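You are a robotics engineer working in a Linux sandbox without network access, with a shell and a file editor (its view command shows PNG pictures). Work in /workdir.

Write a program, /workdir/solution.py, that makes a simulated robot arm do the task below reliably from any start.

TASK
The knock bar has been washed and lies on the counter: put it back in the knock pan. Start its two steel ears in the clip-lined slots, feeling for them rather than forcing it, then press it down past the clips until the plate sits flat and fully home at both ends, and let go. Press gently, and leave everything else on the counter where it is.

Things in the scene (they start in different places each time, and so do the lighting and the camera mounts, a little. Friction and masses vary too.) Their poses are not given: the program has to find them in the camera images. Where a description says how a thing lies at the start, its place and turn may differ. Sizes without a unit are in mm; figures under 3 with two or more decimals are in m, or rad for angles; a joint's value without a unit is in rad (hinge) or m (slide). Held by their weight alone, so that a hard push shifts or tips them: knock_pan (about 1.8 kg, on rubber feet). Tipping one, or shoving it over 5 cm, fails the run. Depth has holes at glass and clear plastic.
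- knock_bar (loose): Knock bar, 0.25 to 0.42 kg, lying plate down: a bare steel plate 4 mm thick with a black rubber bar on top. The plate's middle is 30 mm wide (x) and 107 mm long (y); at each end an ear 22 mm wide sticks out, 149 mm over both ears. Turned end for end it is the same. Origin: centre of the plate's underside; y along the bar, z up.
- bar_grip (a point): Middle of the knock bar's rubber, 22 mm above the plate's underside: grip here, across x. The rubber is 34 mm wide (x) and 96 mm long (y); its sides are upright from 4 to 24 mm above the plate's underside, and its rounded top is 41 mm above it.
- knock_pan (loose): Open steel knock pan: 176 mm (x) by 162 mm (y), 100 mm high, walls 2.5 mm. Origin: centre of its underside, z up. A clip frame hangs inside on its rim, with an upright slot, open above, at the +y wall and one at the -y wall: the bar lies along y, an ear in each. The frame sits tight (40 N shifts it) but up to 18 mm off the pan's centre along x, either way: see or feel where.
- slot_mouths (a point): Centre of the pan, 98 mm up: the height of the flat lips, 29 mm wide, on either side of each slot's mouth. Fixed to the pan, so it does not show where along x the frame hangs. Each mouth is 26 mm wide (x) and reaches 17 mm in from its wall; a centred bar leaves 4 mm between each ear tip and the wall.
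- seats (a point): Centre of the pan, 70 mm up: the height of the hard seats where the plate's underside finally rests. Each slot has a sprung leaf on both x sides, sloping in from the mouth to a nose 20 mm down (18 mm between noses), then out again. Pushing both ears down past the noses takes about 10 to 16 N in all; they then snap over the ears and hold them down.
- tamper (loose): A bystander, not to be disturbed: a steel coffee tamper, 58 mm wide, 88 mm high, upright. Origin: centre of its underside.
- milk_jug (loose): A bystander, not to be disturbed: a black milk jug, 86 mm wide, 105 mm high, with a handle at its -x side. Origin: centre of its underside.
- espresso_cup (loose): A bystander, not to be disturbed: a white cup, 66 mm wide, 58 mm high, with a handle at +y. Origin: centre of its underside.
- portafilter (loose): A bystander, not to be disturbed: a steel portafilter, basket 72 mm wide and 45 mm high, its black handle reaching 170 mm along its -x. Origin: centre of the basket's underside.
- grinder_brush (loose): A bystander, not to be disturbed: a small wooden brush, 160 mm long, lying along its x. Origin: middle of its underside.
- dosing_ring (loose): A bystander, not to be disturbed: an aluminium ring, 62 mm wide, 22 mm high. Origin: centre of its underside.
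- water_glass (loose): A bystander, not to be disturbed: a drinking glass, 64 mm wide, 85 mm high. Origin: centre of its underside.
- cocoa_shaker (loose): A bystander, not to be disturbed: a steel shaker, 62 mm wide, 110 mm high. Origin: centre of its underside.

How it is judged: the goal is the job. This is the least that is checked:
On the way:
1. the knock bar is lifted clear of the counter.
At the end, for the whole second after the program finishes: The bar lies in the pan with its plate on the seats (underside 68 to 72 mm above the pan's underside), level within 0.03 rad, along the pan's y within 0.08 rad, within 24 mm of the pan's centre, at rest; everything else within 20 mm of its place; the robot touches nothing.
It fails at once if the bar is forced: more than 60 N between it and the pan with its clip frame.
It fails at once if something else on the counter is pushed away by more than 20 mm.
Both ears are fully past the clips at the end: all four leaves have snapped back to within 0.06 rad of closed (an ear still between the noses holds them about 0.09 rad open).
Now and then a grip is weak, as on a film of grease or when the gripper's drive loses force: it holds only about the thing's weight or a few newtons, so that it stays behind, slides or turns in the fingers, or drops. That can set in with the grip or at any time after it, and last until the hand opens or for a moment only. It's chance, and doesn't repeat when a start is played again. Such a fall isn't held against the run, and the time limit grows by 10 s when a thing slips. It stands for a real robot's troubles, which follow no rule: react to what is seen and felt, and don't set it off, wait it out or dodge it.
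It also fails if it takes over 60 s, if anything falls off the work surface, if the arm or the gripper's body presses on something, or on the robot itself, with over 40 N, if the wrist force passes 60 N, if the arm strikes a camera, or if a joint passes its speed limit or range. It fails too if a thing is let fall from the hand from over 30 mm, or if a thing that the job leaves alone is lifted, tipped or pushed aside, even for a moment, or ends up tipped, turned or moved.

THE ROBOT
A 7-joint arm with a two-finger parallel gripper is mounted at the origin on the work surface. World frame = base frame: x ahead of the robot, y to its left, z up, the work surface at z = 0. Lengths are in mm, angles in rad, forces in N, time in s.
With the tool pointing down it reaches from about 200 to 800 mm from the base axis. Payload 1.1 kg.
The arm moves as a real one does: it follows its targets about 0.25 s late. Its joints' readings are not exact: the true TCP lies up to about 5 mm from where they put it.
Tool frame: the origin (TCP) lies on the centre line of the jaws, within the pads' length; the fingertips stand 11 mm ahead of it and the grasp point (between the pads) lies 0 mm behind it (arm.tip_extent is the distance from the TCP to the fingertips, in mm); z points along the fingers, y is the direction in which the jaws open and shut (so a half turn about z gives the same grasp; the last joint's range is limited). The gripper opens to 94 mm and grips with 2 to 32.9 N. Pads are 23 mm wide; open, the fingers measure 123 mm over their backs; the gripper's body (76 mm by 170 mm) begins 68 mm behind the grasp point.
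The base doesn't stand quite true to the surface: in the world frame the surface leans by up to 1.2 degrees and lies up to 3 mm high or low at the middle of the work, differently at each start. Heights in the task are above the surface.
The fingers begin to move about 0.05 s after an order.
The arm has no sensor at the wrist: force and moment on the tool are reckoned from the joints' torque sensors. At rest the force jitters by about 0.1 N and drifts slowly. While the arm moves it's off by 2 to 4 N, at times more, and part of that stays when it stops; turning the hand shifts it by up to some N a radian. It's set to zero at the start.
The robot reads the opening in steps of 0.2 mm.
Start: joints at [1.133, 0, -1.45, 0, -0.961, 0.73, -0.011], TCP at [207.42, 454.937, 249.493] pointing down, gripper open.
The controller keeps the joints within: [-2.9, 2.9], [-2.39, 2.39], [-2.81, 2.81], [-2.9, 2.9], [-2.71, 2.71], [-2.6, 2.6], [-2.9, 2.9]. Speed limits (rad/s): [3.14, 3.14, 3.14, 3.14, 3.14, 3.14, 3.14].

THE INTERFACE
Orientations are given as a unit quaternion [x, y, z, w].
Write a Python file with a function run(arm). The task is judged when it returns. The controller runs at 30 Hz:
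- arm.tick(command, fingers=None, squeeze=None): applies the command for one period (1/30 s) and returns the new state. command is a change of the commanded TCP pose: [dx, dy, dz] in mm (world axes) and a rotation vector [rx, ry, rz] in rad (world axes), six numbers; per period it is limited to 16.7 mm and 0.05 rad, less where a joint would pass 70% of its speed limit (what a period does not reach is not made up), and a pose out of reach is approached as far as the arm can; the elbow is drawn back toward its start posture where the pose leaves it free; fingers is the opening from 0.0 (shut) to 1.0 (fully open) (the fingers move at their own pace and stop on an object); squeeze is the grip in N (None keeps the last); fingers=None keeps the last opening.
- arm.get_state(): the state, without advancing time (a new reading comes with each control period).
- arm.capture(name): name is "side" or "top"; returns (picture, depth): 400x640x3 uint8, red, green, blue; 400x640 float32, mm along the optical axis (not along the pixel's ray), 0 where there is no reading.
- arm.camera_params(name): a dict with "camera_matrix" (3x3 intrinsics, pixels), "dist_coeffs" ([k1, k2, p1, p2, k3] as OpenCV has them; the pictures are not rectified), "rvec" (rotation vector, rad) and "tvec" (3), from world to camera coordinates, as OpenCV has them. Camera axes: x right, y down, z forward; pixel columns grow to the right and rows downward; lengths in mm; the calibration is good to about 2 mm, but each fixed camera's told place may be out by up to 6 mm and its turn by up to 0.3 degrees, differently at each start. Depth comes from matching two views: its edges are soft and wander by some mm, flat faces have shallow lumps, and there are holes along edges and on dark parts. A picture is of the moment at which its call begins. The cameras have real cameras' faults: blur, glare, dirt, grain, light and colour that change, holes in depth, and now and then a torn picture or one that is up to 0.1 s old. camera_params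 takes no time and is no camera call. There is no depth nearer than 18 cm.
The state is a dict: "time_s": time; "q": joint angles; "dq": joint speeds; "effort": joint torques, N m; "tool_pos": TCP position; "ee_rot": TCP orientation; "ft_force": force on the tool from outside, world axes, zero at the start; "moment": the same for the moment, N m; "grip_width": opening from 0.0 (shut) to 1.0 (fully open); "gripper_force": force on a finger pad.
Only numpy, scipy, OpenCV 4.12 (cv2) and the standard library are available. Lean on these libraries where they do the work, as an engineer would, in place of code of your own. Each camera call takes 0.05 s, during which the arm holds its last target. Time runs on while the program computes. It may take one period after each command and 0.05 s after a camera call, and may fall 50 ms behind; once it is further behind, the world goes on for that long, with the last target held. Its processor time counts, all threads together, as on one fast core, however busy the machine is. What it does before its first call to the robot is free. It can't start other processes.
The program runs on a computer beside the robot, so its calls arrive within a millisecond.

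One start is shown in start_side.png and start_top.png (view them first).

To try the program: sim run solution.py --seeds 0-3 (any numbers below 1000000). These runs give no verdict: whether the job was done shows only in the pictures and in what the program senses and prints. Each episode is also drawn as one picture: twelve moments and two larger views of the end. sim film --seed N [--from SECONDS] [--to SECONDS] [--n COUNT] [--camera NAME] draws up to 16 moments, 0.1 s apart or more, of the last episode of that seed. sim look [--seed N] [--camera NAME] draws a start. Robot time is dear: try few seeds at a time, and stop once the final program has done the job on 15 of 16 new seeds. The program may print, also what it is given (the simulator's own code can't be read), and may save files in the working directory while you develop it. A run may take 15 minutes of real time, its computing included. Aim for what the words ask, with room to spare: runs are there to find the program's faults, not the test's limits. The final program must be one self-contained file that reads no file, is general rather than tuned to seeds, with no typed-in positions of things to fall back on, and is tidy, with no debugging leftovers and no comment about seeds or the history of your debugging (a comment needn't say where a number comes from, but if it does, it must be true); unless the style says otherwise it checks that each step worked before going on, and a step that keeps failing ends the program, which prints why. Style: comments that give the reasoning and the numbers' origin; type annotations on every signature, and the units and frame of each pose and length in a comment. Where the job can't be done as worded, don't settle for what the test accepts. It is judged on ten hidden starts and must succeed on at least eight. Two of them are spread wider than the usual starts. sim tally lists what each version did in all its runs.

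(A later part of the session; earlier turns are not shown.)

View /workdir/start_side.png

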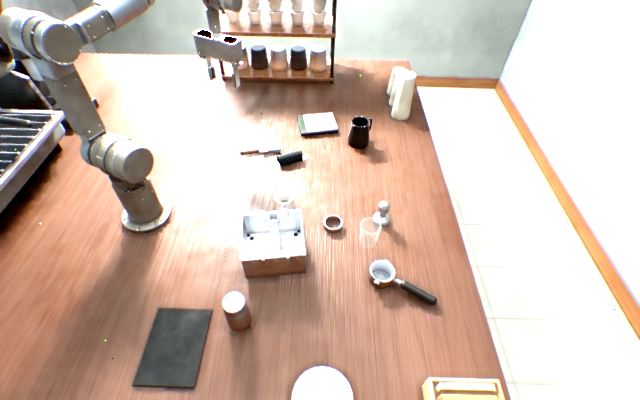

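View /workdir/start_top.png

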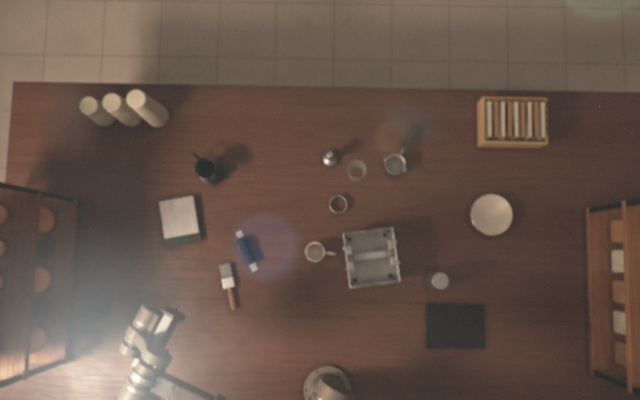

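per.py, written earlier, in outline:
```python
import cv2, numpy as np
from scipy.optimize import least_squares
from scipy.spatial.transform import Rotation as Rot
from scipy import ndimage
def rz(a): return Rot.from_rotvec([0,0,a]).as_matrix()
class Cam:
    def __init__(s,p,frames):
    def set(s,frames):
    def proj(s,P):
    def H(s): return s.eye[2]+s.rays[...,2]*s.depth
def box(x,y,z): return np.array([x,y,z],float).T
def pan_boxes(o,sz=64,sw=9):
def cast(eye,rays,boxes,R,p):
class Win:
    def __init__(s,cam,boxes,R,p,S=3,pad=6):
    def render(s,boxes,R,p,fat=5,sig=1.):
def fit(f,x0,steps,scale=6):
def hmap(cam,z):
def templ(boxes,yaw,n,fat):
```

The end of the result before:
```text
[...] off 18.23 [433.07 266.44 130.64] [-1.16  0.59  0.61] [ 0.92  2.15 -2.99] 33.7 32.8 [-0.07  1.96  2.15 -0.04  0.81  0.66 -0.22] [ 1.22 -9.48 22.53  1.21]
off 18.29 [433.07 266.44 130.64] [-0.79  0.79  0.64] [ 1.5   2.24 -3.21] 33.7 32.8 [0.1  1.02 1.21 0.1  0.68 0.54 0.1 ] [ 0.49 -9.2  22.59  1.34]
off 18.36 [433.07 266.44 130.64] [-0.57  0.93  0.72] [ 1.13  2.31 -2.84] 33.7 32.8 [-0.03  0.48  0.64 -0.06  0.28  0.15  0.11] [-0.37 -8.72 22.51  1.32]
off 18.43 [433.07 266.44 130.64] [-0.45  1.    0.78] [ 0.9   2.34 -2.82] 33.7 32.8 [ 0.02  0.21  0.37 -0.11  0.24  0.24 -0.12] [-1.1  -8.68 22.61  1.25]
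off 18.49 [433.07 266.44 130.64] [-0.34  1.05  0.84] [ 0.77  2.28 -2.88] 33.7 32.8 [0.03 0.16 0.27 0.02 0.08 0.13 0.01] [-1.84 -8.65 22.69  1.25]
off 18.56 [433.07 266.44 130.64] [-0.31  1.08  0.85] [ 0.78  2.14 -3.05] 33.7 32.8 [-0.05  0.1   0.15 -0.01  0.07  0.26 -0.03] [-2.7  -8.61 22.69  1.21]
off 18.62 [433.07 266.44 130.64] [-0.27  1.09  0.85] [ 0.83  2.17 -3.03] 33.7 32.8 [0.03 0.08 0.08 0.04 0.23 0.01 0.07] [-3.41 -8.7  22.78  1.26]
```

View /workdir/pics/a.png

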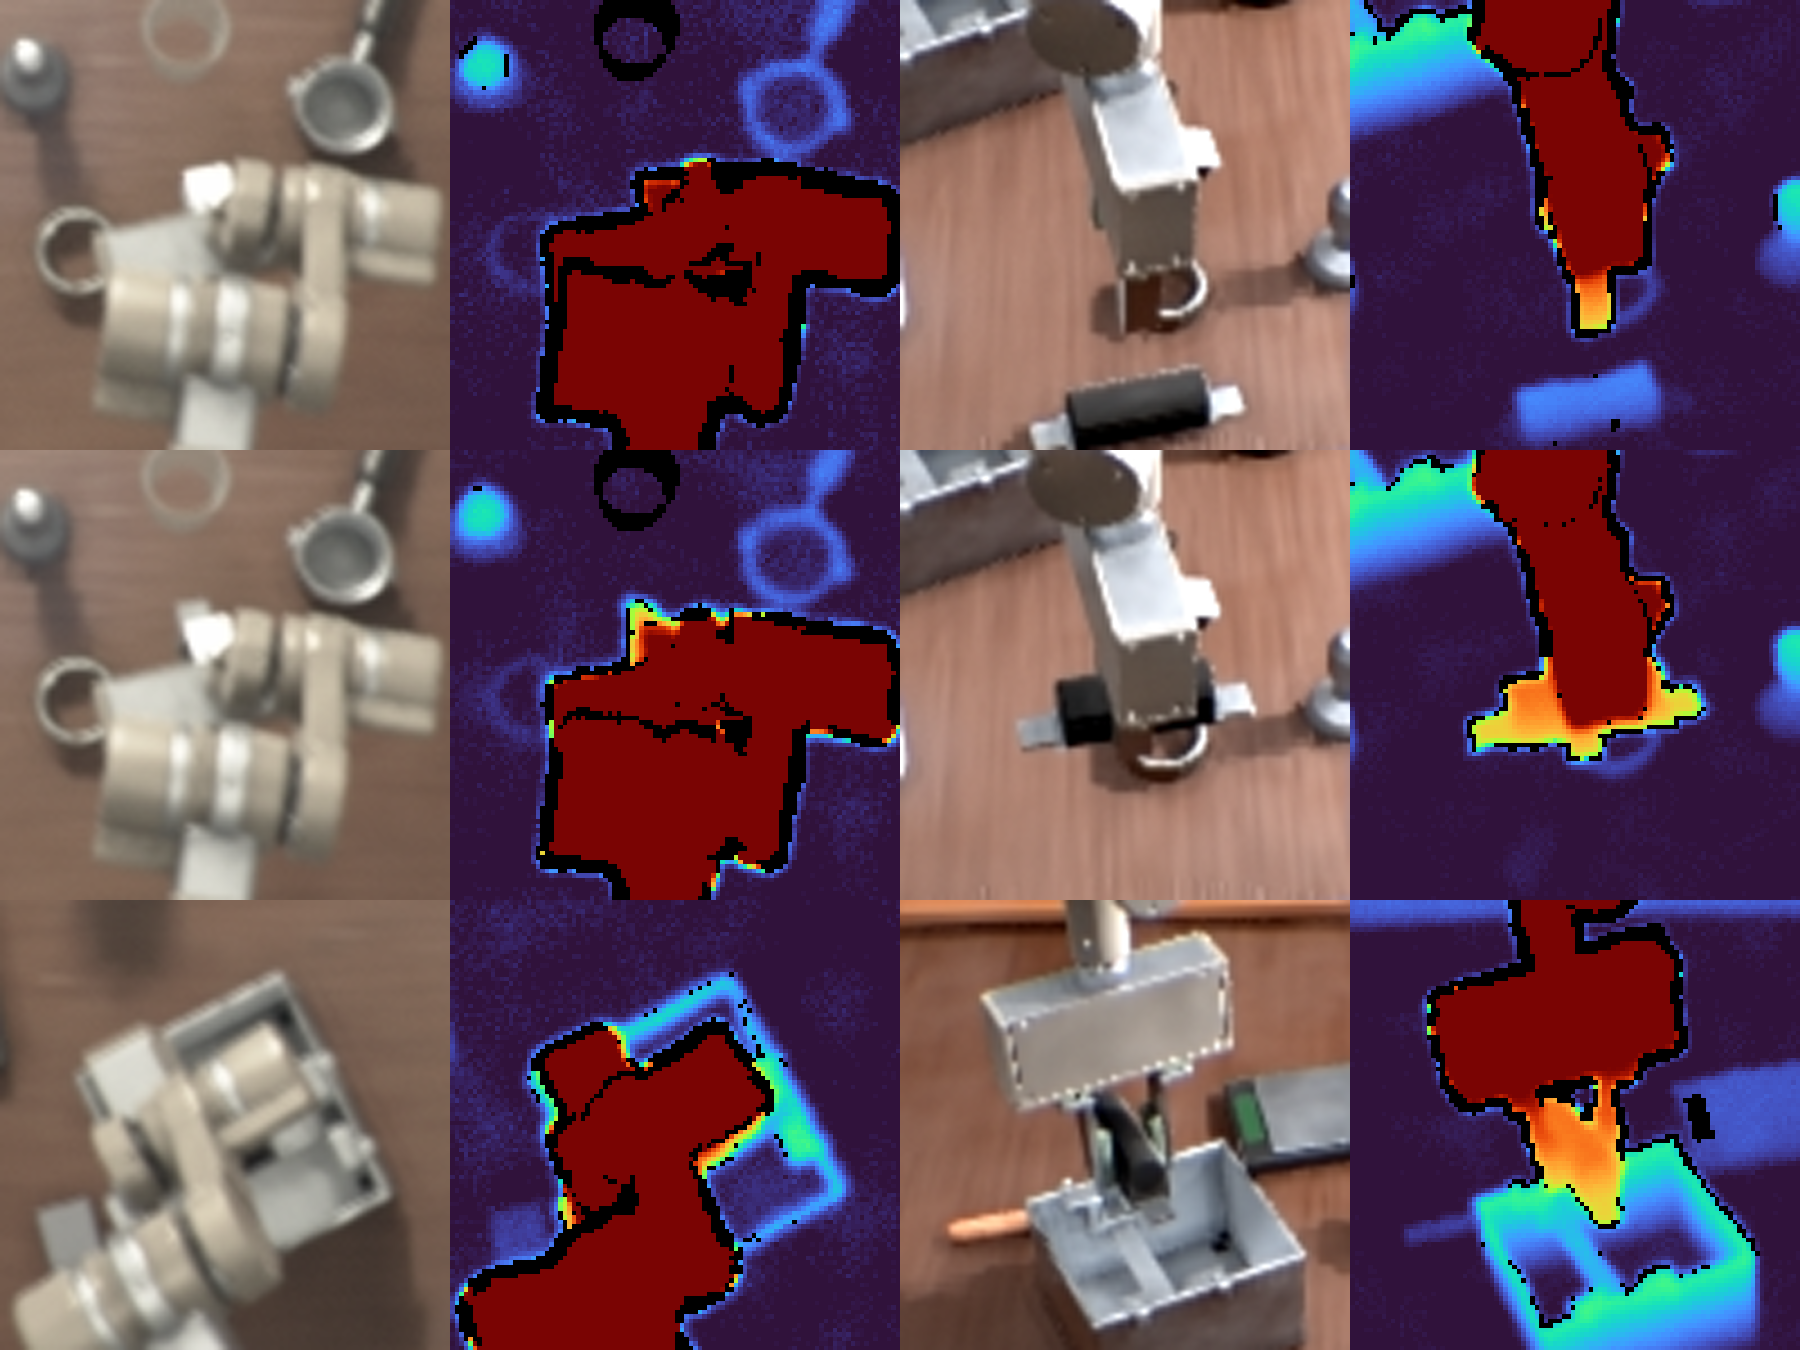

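```bash
cd /workdir; cat >> per.py <<'E'
def cast2(eye,rays,parts):
    r=rays.reshape(-1,3);best=(-eye[2]/r[:,2]).astype(np.float32);lab=np.zeros(len(r),np.int32);k=1
    for boxes,R,p in parts:
        o=((eye-p)@R).astype(np.float32); inv=np.ascontiguousarray((1/(r@R.astype(np.float32))).T)
        for lo,hi in boxes.astype(np.float32):
            a=(lo-o)[:,None]*inv;b=(hi-o)[:,None]*inv
            m=np.minimum(a,b);n=m.max(0);h=np.flatnonzero((n<np.maximum(a,b).min(0))&(n<best))
            best[h]=n[h];lab[h]=k+m[:,h].argmax(0);k+=3
    return best.reshape(rays.shape[:2]),lab.reshape(rays.shape[:2])
def band(a,s=2.5): return a-cv2.GaussianBlur(a,(0,0),s)
def colres(w,parts,sig=.8,bg=None,show=False):
    d,lab=cast2(w.cam.eye,w.rays,parts);h,wd=w.d.shape;n=lab.max()+1
    pix=(np.arange(h*w.S)//w.S)[:,None]*wd+np.arange(wd*w.S)//w.S
    A=np.bincount((pix*n+lab).ravel(),minlength=h*wd*n).reshape(h,wd,n).astype(np.float32)/w.S**2
    A=A[...,A.sum((0,1))>0];A0=cv2.GaussianBlur(A,(0,0),sig)
    I=w.cam.im[w.sl]
    if bg is not None:A0=np.dstack([A0,A0[...,:1]*bg[w.sl]/100])
    A=band(A0).reshape(h*wd,-1).astype(float);I=band(I).reshape(-1,3)
    c=np.linalg.solve(A.T@A+1e-2*np.eye(A.shape[1]),A.T@I)
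    if show:return np.hstack([w.cam.im[w.sl],(I*2+128).reshape(h,wd,3),(A@c*2+128).reshape(h,wd,3)]).clip(0,255).astype(np.uint8)[...,::-1]
    return (A@c-I).ravel()
E
cat > t2.py <<'E'
from per import *
import pickle,glob,time
np.set_printoptions(suppress=True,linewidth=150)
rows=[]
for f in sorted(glob.glob('data/g*.pkl')):
    d=pickle.load(open(f,'rb'));cams=[Cam(d[c+'_p'],d[c]) for c in('top','side')]
    Hp=hmap(cams[0],85);P=min((match(Hp,pan_boxes(o),32,2,(96,89))[0],o) for o in(-12,0,12));row=[];print(f)
    for c in cams:
        x=[*P[0][1:3],0,P[0][3],P[1]];w=Win(c,pan_boxes(0),rz(x[3]),np.array(x[:3]))
        x,e=fit(lambda x:(w.render(pan_boxes(x[4],62,10),rz(x[3]),x[:3],3,1)-w.d)[w.ok],x,[1,1,1,.01,1]);print(' depth',x.round(3))
        x[2]=0
        for sig in(.6,1.):
          t=time.time()
          y,e=fit(lambda x:colres(w,[(pan_boxes(x[3],x[4],x[5]),rz(x[2]),np.r_[x[:2],0])],sig),np.r_[x[[0,1,3,4]],62,10],[.7,.7,.007,.7,1,.7],8);print('   col',y.round(3),round(e,1),round(time.time()-t,1))
        row.append(cv2.resize(colres(w,[(pan_boxes(*y[3:]),rz(y[2]),np.r_[y[:2],0])],show=True),(960,320),interpolation=cv2.INTER_CUBIC))
    rows.append(np.hstack(row))
cv2.imwrite('pics/a.png',np.vstack(rows))
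E
OMP_NUM_THREADS=1 python3 t2.py
```

View /workdir/pics/a.png

```text
data/g0_-4952.pkl
 depth [538.071 129.895  -2.317   0.092 -14.447]
   col [538.275 131.332   0.085 -14.339  54.718  10.345] 36.1 0.6
   col [538.339 132.187   0.084 -14.05   48.974  10.137] 26.1 0.8
 depth [540.724 138.262  -0.647   0.075 -14.082]
   col [538.913 135.536   0.073 -13.471  63.626  13.027] 65.5 0.9
   col [539.568 136.24    0.08  -13.587  63.244  12.153] 66.9 1.1
data/g1_-23932.pkl
 depth [ 597.556 -234.273   -3.268   -0.395    6.617]
   col [ 598.889 -235.217   -0.406    3.198   61.491   10.73 ] 11.1 1.5
   col [ 598.389 -234.875   -0.408    4.739   62.625    9.579] 9.1 1.3
 depth [ 594.67  -226.291   -1.311   -0.408    6.328]
   col [ 594.806 -228.613   -0.402    4.764   60.765    9.623] 52.5 2.7
   col [ 595.252 -228.534   -0.403    4.285   63.463    9.257] 48.2 2.1
data/g2_-11261.pkl
 depth [ 454.179 -219.634   -3.272   -0.499   16.064]
   col [ 455.189 -220.934   -0.488   14.195   60.13    10.172] 16.5 1.2
   col [ 454.739 -220.665   -0.489   14.973   62.645    9.63 ] 13.2 0.7
 depth [ 448.197 -221.374   -2.993   -0.479   16.338]
   col [ 448.645 -224.619   -0.479   14.312   63.01     9.817] 54.1 3.0
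   col [ 448.945 -223.926   -0.481   13.981   63.529    9.723] 51.2 2.3
data/g3_13030.pkl
 depth [432.527 267.835  -2.039   0.464 -16.229]
   col [432.741 269.143   0.455 -16.817  60.856  10.87 ] 21.0 1.1
   col [433.126 269.41    0.45  -17.287  60.647  11.084] 17.7 1.3
 depth [438.682 256.542  -1.605   0.444 -17.192]
   col [439.27  254.208   0.443 -18.754  66.738  11.017] 35.3 1.1
   col [439.37  254.332   0.443 -19.087  69.217  10.455] 35.8 0.9
```

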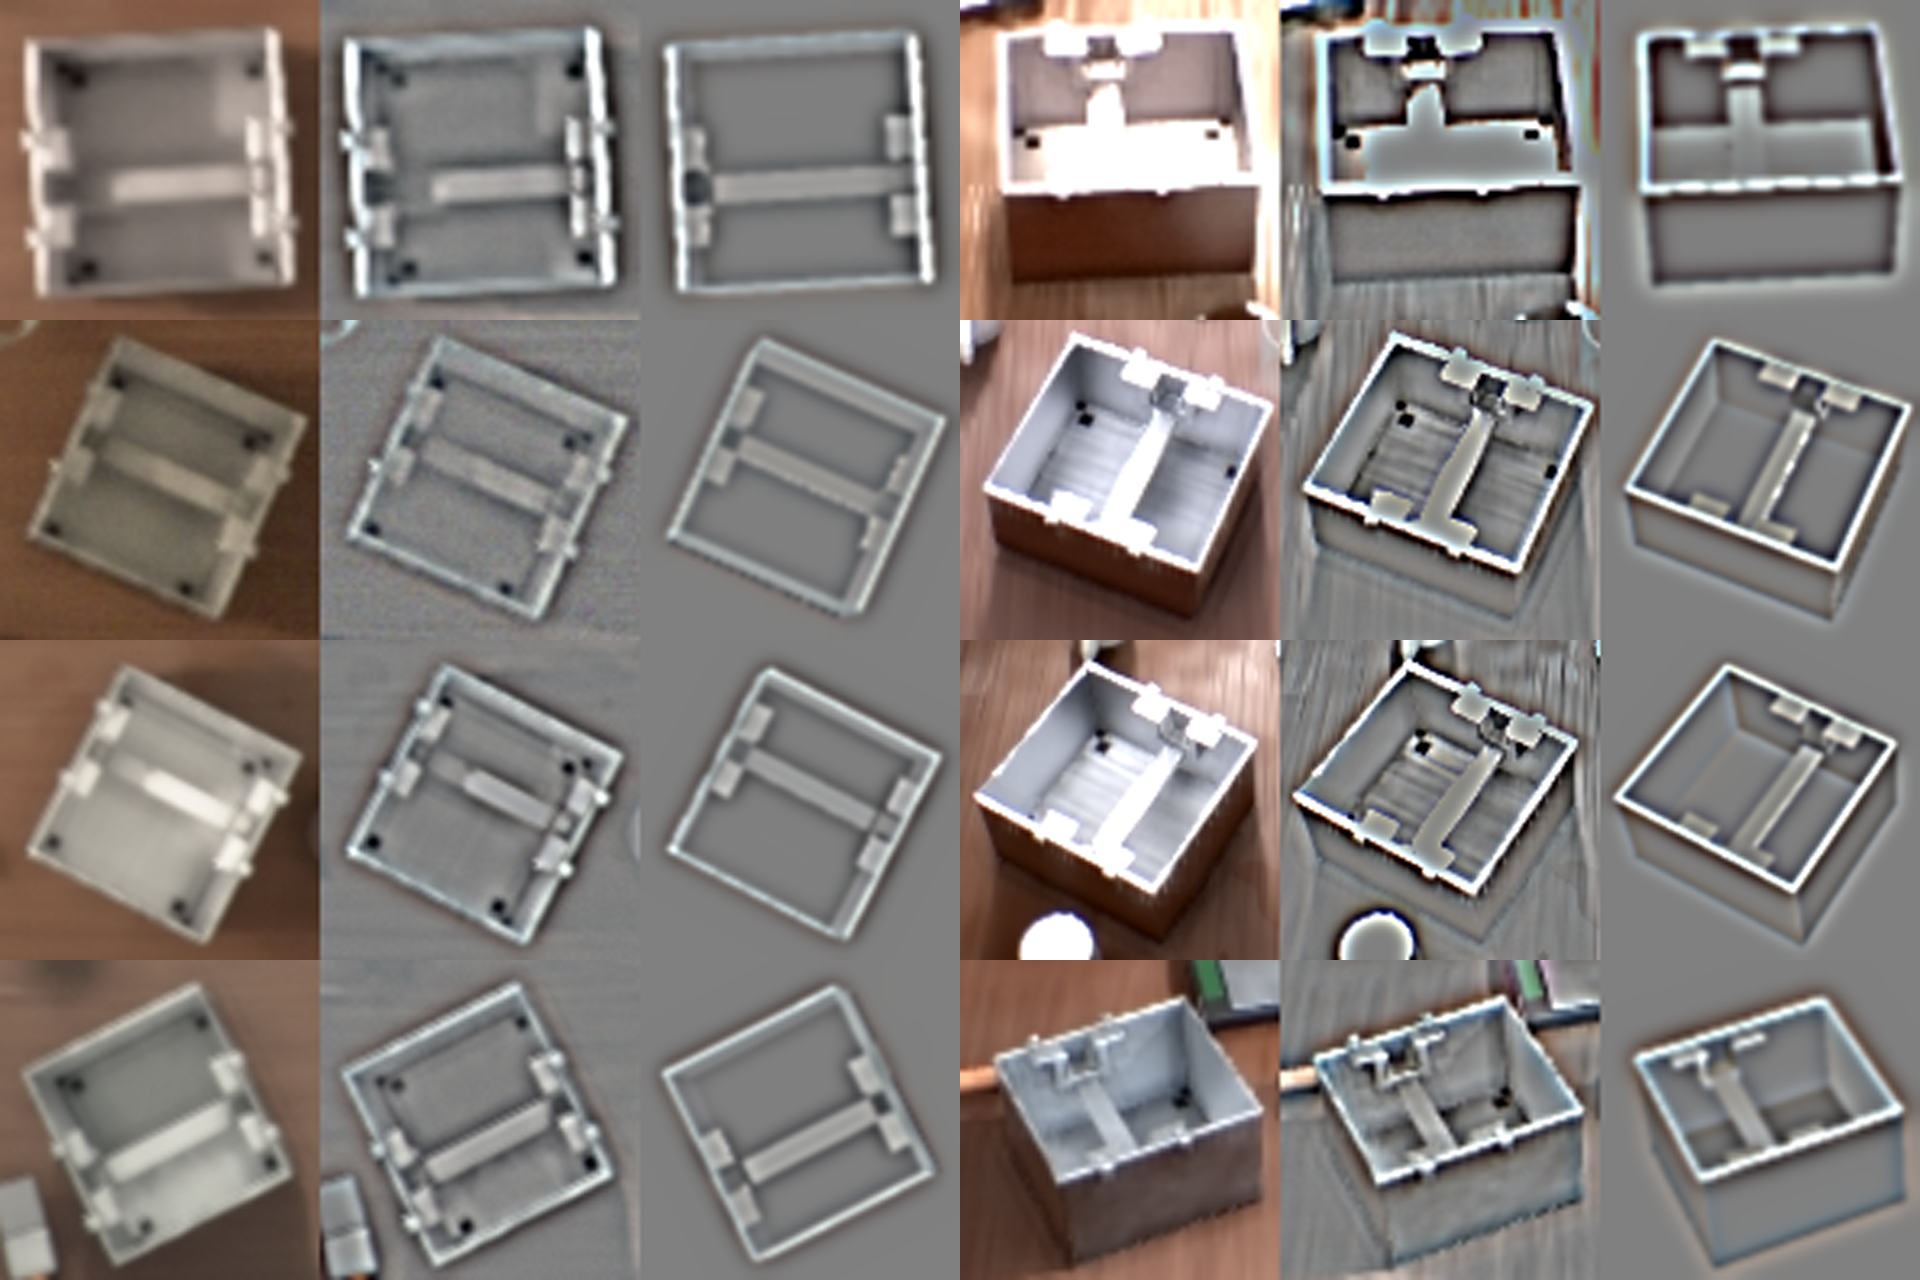

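```bash
cd /workdir; cat > t3.py <<'E'
from per import *
import pickle,glob,time
np.set_printoptions(suppress=True,linewidth=170,precision=2)
def hand(wd,g):
    by,bz0,bz1,ft,fw,py,px,pz0,pz1=g
    b=[box((-85,85),(-by,by),(bz0,bz1)),box((-px,px),sorted((0,py)),(pz0,pz1)),box((-17,17),(-17,17),(bz1,bz1+50))]
    for s in(-1,1): b.append(box(sorted((s*wd/2,s*(wd/2+ft))),(-fw,fw),(-11,bz0)))
    return np.array(b)
rows=[]
for f in('e11261','e13030'):
    L,sh=pickle.load(open(f'data/r{f}.pkl','rb'))
    d=sh[0];c=Cam(d['side_p'],d['side']);Li=Rot.from_rotvec(-c.lean);bg=c.im
    for d in sh[1:]:
        c.set(d['side']);s=d['state'];R=(Li*Rot.from_quat(s['ee_rot'])).as_matrix()@np.array([[0,1,0],[1,0,0],[0,0,-1.]]);p=Li.apply(s['tool_pos']-MID)+MID
        wd=s['grip_width']*94;g=[22,68,140,14,11,50,15,90,120]
        w=Win(c,np.array([box((-90,90),(-78,78),(-25,150))]),R,p,pad=2)
        P=(c.eye+c.rays[w.sl]*w.d[...,None]-p)@R;P=P[np.isfinite(P[...,0])]
        ims=[cv2.resize(c.im[w.sl][...,::-1].astype(np.uint8),(560,560),interpolation=cv2.INTER_CUBIC)]
        for a,b in((0,2),(1,2),(0,1)):
            im=np.zeros((560,420,3),np.uint8)
            for k in range(-100,200,20):
                cv2.line(im,(210+2*k,0),(210+2*k,560),(70,70,70) if k else (0,0,200));cv2.line(im,(0,400-2*k),(420,400-2*k),(70,70,70) if k else (0,0,200))
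            for q in P[(P[:,2]>-35)&(abs(P[:,:2]).max(1)<100)]: cv2.circle(im,(int(210+2*q[a]),int(400-2*q[b])),1,(255,255,255),-1)
            ims.append(im)
        rows.append(np.hstack(ims))
cv2.imwrite('pics/a.png',np.vstack([rows[i] for i in(0,2,4,5)]))
E
OMP_NUM_THREADS=1 python3 t3.py
```

View /workdir/pics/a.png

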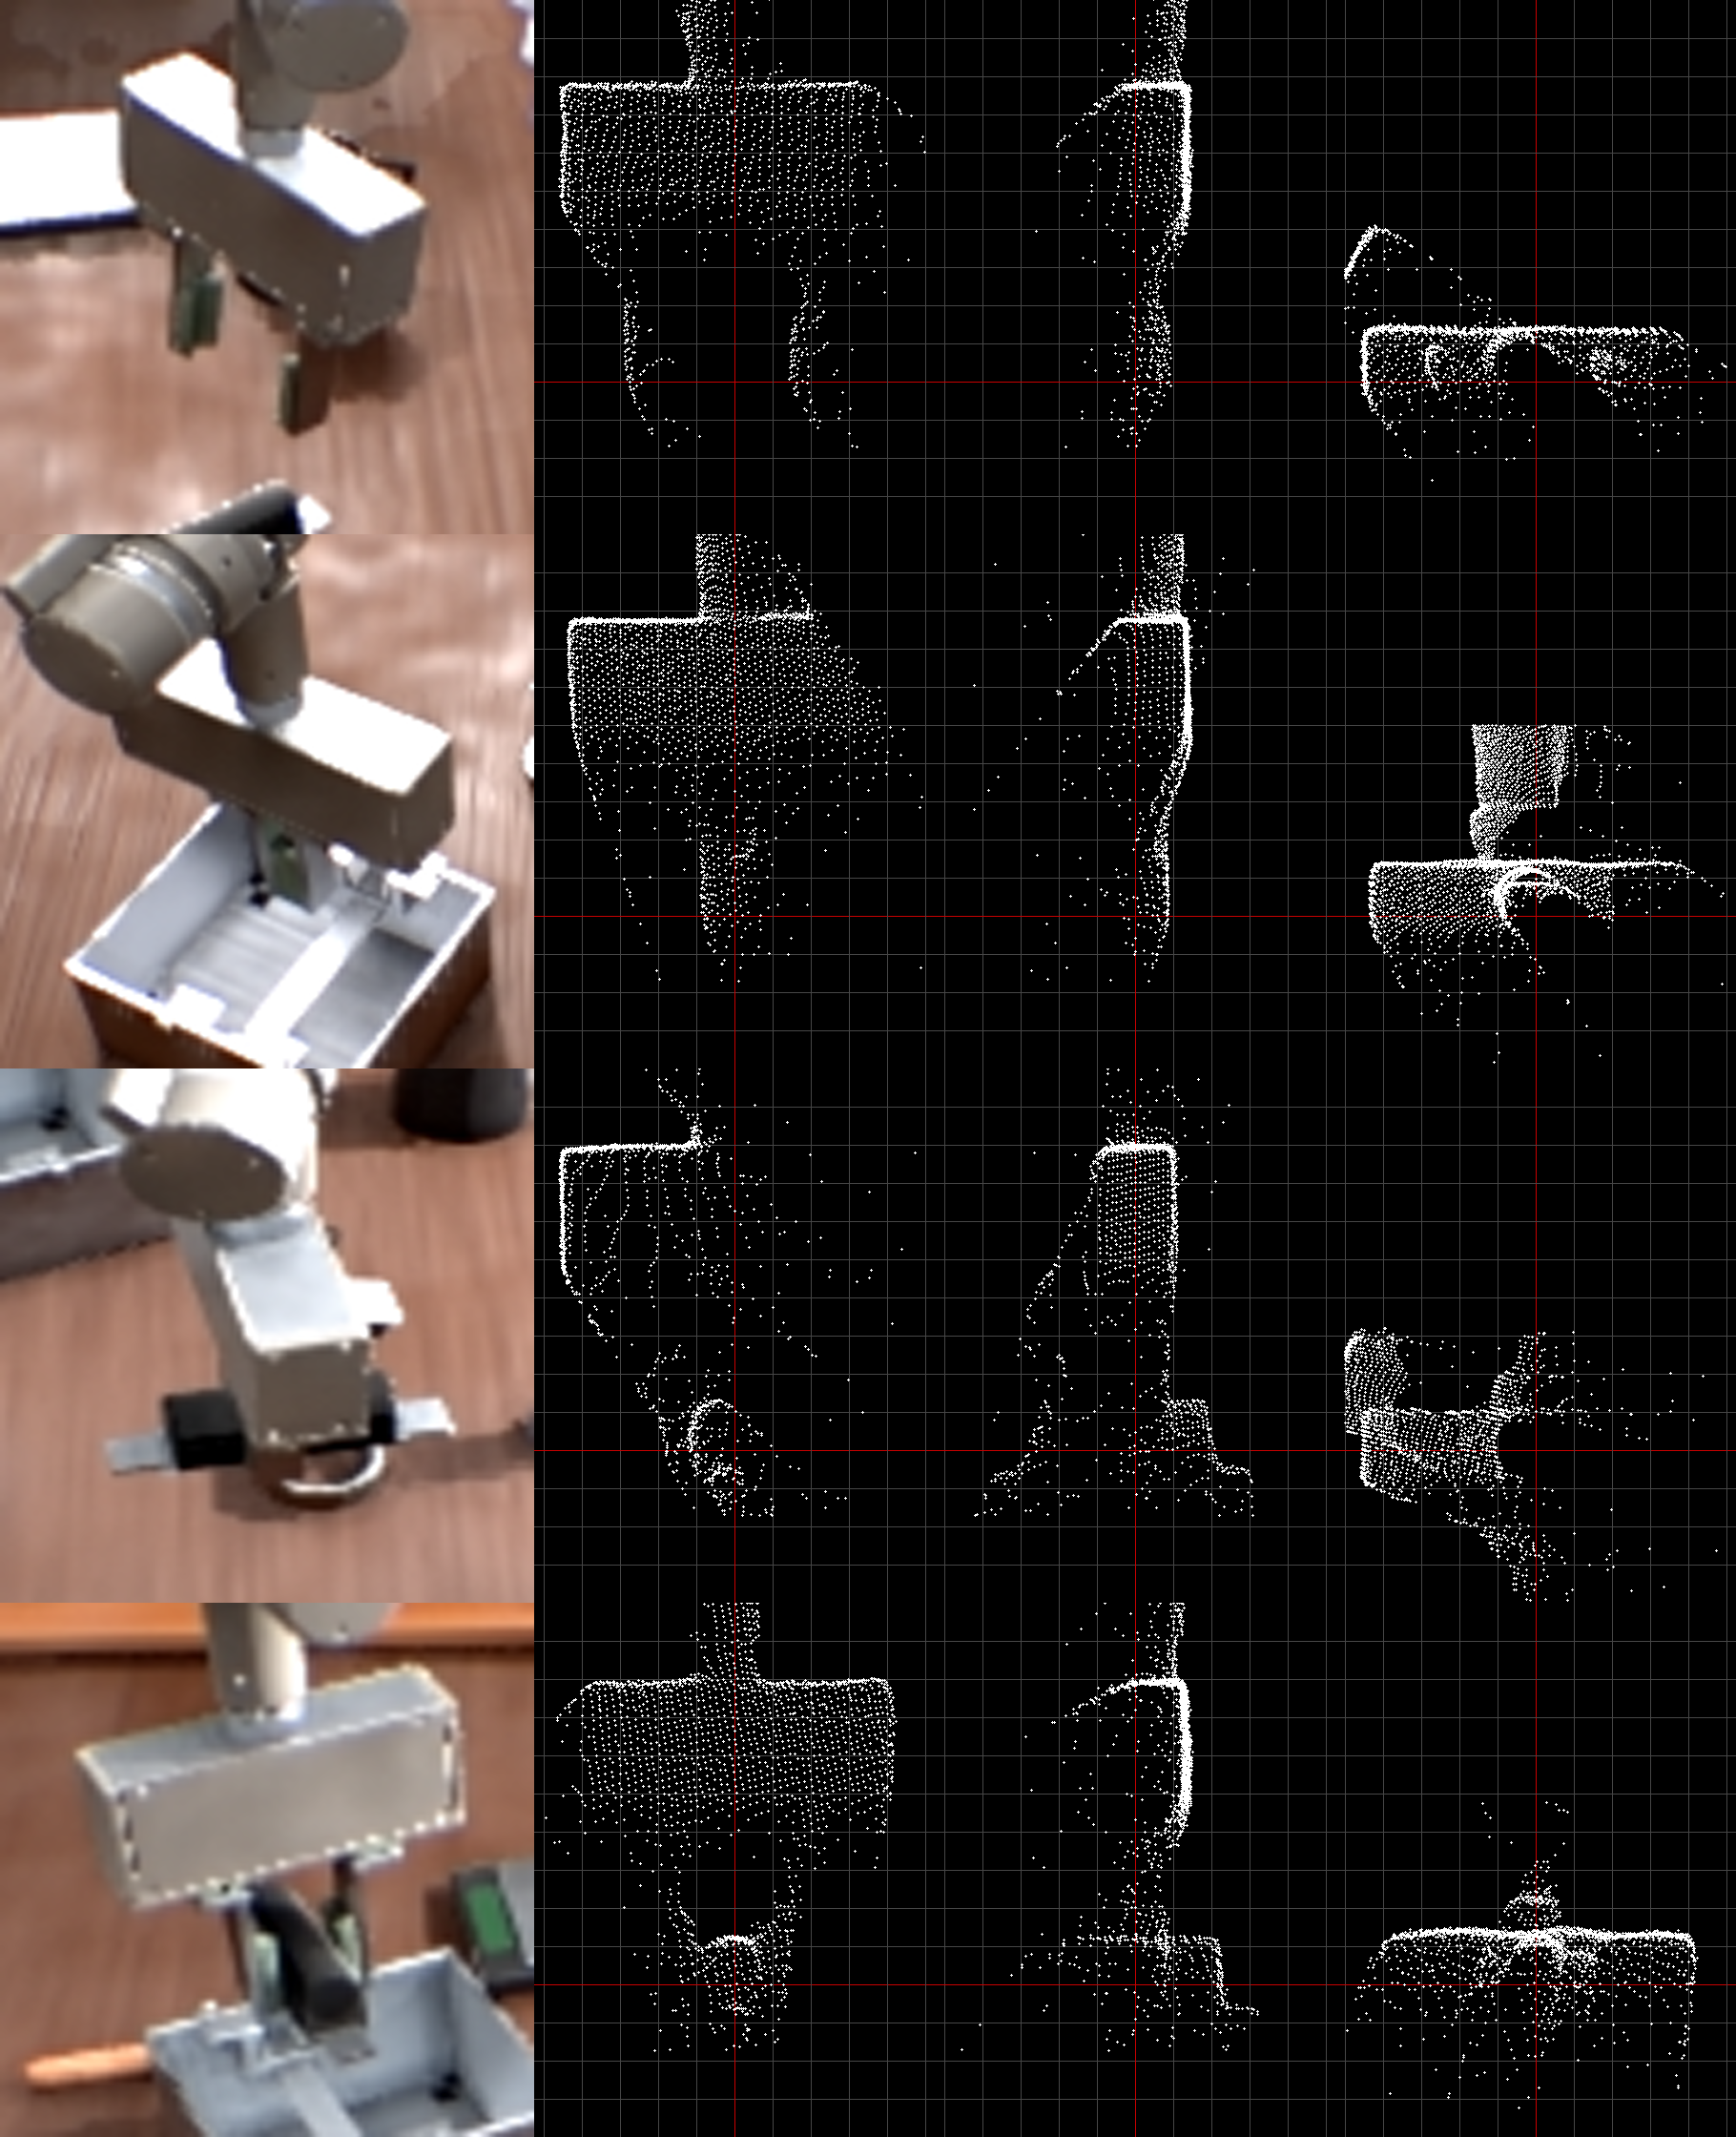

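```bash
cd /workdir; cat > t4.py <<'E'
from per import *
import pickle,glob,time
np.set_printoptions(suppress=True,linewidth=170,precision=2)
def hand(wd,g):
    bx,by,bz0,bz1,ft,fw,pz=g
    b=[box((-bx,bx),(-by,by),(bz0,bz1)),box((-16,16),(-16,16),(bz1,bz1+40)),box((-15,15),(-54,0),(95,125))]
    for s in(-1,1): b+=[box(sorted((s*wd/2,s*(wd/2+ft))),(-fw,fw),(-11,pz)),box(sorted((s*(wd/2+6),s*(wd/2+ft))),(-fw,fw),(pz,bz0))]
    return np.array(b)
def both(w,parts,bgd,bg,fat=3,show=False):
    d,lab=cast2(w.cam.eye,w.rays,parts)
    d=np.where(lab>0,d,cv2.resize(bgd[w.sl],d.shape[::-1]))
    d=cv2.GaussianBlur(cv2.resize(cv2.erode(d,np.ones((fat,fat),np.uint8)),w.d.shape[::-1],interpolation=cv2.INTER_AREA),(0,0),1.)
    edge=cv2.morphologyEx(d,cv2.MORPH_GRADIENT,np.ones((3,3),np.uint8))
    if not hasattr(w,'wt'):
        dd=np.where(w.ok,w.d,d);w.wt=1/(1+cv2.morphologyEx(dd,cv2.MORPH_GRADIENT,np.ones((3,3),np.uint8))/20)
    if show:return np.clip(128+np.nan_to_num((d-w.d)*w.wt)*10,0,255).astype(np.uint8)
    return ((d-w.d)*w.wt)[w.ok]*3
rows=[]
for f in('e11261','e13030'):
    L,sh=pickle.load(open(f'data/r{f}.pkl','rb'))
    d=sh[0];c=Cam(d['side_p'],d['side']);Li=Rot.from_rotvec(-c.lean);bg=c.im;bgd=np.where(np.isfinite(c.depth),c.depth,-c.eye[2]/c.rays[...,2]).astype(np.float32)
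    for d in sh[1:]:
        c.set(d['side']);s=d['state'];R=(Li*Rot.from_quat(s['ee_rot'])).as_matrix()@np.array([[0,1,0],[1,0,0],[0,0,-1.]]);p=Li.apply(s['tool_pos']-MID)+MID
        wd=s['grip_width']*94;g=[85,22,80,158,14,11,30];held=30<wd<40
        w=Win(c,np.array([box((-85,85),(-50,50),(-25,150))]),R,p,pad=2)
        def parts(x): return [(hand(wd,x[5:]),R,p+R@x[:3])]+([(BAR,R,p+R@[x[0],x[3],x[4]])] if held else [])
        x=np.r_[0,0,0,0,-11,g];print(f,d['tag'])
        x[:5],e=fit(lambda x:both(w,parts(np.r_[x,g]),bgd,bg),x[:5],[1]*5,8);print('  d ',x,e)
        x[:5],e=fit(lambda x:both(w,parts(np.r_[x,g]),bgd,bg),x[:5],[1]*5,8);print('  d ',x,e)
        y,e=fit(lambda x:np.r_[both(w,parts(np.r_[x,g]),bgd,bg),colres(w,parts(np.r_[x,g]),.8,bg)],x[:5],[.7]*5,8);print('  dc',y,e)
        x,e=fit(lambda x:np.r_[both(w,parts(x),bgd,bg),colres(w,parts(x),.8,bg)],np.r_[y,g],[.7]*12,8);print('  dcg',x,e)
        rows.append(cv2.resize(np.hstack([colres(w,parts(x),.8,bg,True),cv2.cvtColor(both(w,parts(x),bgd,bg,show=True),cv2.COLOR_GRAY2BGR)]),(1320,330),interpolation=cv2.INTER_CUBIC))
cv2.imwrite('pics/a.png',np.vstack(rows))
E
OMP_NUM_THREADS=1 python3 t4.py
cat > t5.py <<'E'
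from per import *
import pickle,glob,time
np.set_printoptions(suppress=True,linewidth=170,precision=2)
def pb(o,g):
    sz,sw,ly,lz,hx,hw,hy,hz,wx,wy,lx=g
    b=[box((-88,88),(-81,81),(0,5))]
    for g in(-1,1):
        b+=[box(sorted((g*(wx-2.5),g*wx)),(-81,81),(0,100)),box((-88,88),sorted((g*(wy-2.5),g*wy)),(0,100)),box((o-15,o+15),sorted((g*61.5,g*78.5)),(62,70))]
        for h in(-1,1): b+=[box(sorted((o+h*13,o+h*lx)),sorted((g*ly,g*78.5)),(lz,98)),box(sorted((o+h*10,o+h*14)),sorted((g*63,g*77)),(74,92)),box((o+h*hx-hw,o+h*hx+hw),sorted((g*75,g*hy)),(97,hz))]
    return np.array(b+[box((o-sw,o+sw),(-62,62),(sz-3,sz))])
for f in sorted(glob.glob('data/g*.pkl')):
    d=pickle.load(open(f,'rb'));cams=[Cam(d[c+'_p'],d[c]) for c in('top','side')]
    Hp=hmap(cams[0],85);P=min((match(Hp,pan_boxes(o),32,2,(96,89))[0],o) for o in(-12,0,12));row=[];print(f)
    for c in cams:
        x=[*P[0][1:3],0,P[0][3],P[1]];w=Win(c,pan_boxes(0),rz(x[3]),np.array(x[:3]))
        x,e=fit(lambda x:(w.render(pan_boxes(x[4],62,10),rz(x[3]),x[:3],3,1)-w.d)[w.ok],x,[1,1,1,.01,1])
        g=[62,10,61,94,34,4,85,103,88,81,42]
        y,e=fit(lambda x:colres(w,[(pb(x[4],x[5:]),rz(x[3]),x[:3])],.8),np.r_[x,g],[.7,.7,.7,.007]+[.7]*12,8);print('   col',x[:3],y,round(e,1))
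E
OMP_NUM_THREADS=1 python3 t5.py
```

View /workdir/pics/a.png

```text
e11261 over
  d  [ -5   3   5   0 -11  85  22  80 158  14  11  30] 397.76685097944915
  d  [ -5   2   4   0 -11  85  22  80 158  14  11  30] 397.7145806798529
  dc [ -4.42   3.75  -3.15   0.   -11.  ] 123.767104087503
  dcg [ -4.81   4.44  -3.93   3.14  -7.82  84.26  22.38  85.88 159.    16.09   9.96  33.76] 121.9134828185164
e11261 lift
  d  [ -5   3   4   0 -11  85  22  80 158  14  11  30] 415.9183174049372
  d  [ -5   3   4   0 -11  85  22  80 158  14  11  30] 415.54770439072144
  dc [ -4.61   3.91  -2.86   0.   -11.  ] 132.07591656427908
  dcg [ -5.08   4.65  -1.9    0.   -11.    83.32  22.06  82.5  157.53  14.95  11.57  29.86] 130.68211124245303
e11261 hi
  d  [ 16  17  43   0 -11  85  22  80 158  14  11  30] 755.8646043638723
  d  [  2  26  56   0 -11  85  22  80 158  14  11  30] 726.4334677484381
  dc [  1.01  27.44  59.03   0.   -11.  ] 220.39884734491542
  dcg [  8.15  23.43  50.85  -0.   -11.   109.45   3.9   41.98 170.8   28.11   3.42  26.22] 169.04713978910078
e13030 over
  d  [ -2   4  15   0 -11  85  22  80 158  14  11  30] 649.3232016639932
  d  [-12   6  26   0 -11  85  22  80 158  14  11  30] 633.0887036401865
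  dc [-12.   6.  26.   0. -11.] 189.12034016372007
  dcg [-13.78   6.52  19.61   0.   -11.    86.82  22.57  85.15 179.58  19.98   8.6   30.46] 165.52949402447095
e13030 lift
  d  [ -2   4  14  -5 -17  85  22  80 158  14  11  30] 648.9975110766957
  d  [ -5   5  18  -6 -15  85  22  80 158  14  11  30] 642.7524767669837
  dc [ -5.16   5.27  18.78  -5.74 -15.43] 199.64046980732257
  dcg [ -2.04   5.03  -1.5   -6.62 -19.44  93.05  22.11 100.55 194.6   13.49  10.14  30.  ] 169.35324392937045
e13030 hi
  d  [ -1   2   2  -5 -16  85  22  80 158  14  11  30] 47.145982080185405
  d  [ -1   2   2  -6 -16  85  22  80 158  14  11  30] 47.285254450317304
  dc [ -1.27   3.19   1.74  -6.55 -17.01] 37.7561756305869
  dcg [ -0.59   7.64   0.81  -5.7  -16.98  84.47  16.6   80.58 163.32  15.54   8.51  30.52] 35.37696104583047
data/g0_-4952.pkl
   col [538.07 129.9   -2.32] [538.22 130.87   0.12   0.08 -15.18  63.69  10.56  59.47  88.96  34.55   5.82  89.58 107.64  89.48  82.29  41.01] 21.6
   col [540.72 138.26  -0.65] [539.86 136.38  -0.06   0.08 -13.25  60.91  13.02  60.78  96.89  32.77  14.08  84.13 106.37  88.82  81.46  41.89] 60.9
data/g1_-23932.pkl
   col [ 597.56 -234.27   -3.27] [ 597.69 -233.13   -0.62   -0.41    4.6    61.13   11.34   60.61   91.1    34.37    5.15   88.88  107.21   90.     82.8    42.26] 7.6
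   col [ 594.67 -226.29   -1.31] [ 594.91 -227.07   -0.59   -0.4     5.26   62.86    9.47   60.23   99.38   34.24    5.1    87.17  108.55   89.88   83.25   42.27] 36.9
data/g2_-11261.pkl
   col [ 454.18 -219.63   -3.27] [ 454.86 -219.59   -4.18   -0.49   15.09   62.9    10.16   61.26   92.95   34.16    4.93   88.72  104.12   90.55   83.79   41.2 ] 9.4
   col [ 448.2  -221.37   -2.99] [ 448.82 -222.13   -1.6    -0.48   14.57   63.21    9.76   60.45   99.63   33.91    5.16   86.54  108.02   89.08   82.82   42.36] 44.6
data/g3_13030.pkl
   col [432.53 267.84  -2.04] [432.71 268.56  -1.92   0.45 -16.7   61.78  11.1   61.42  91.13  33.55   6.48  88.45 103.61  89.57  82.85  42.43] 15.5
   col [438.68 256.54  -1.6 ] [439.51 254.42  -0.26   0.45 -18.15  61.56  11.45  62.38  96.28  33.53   4.69  86.76 104.43  89.41  82.04  39.79] 30.4
```

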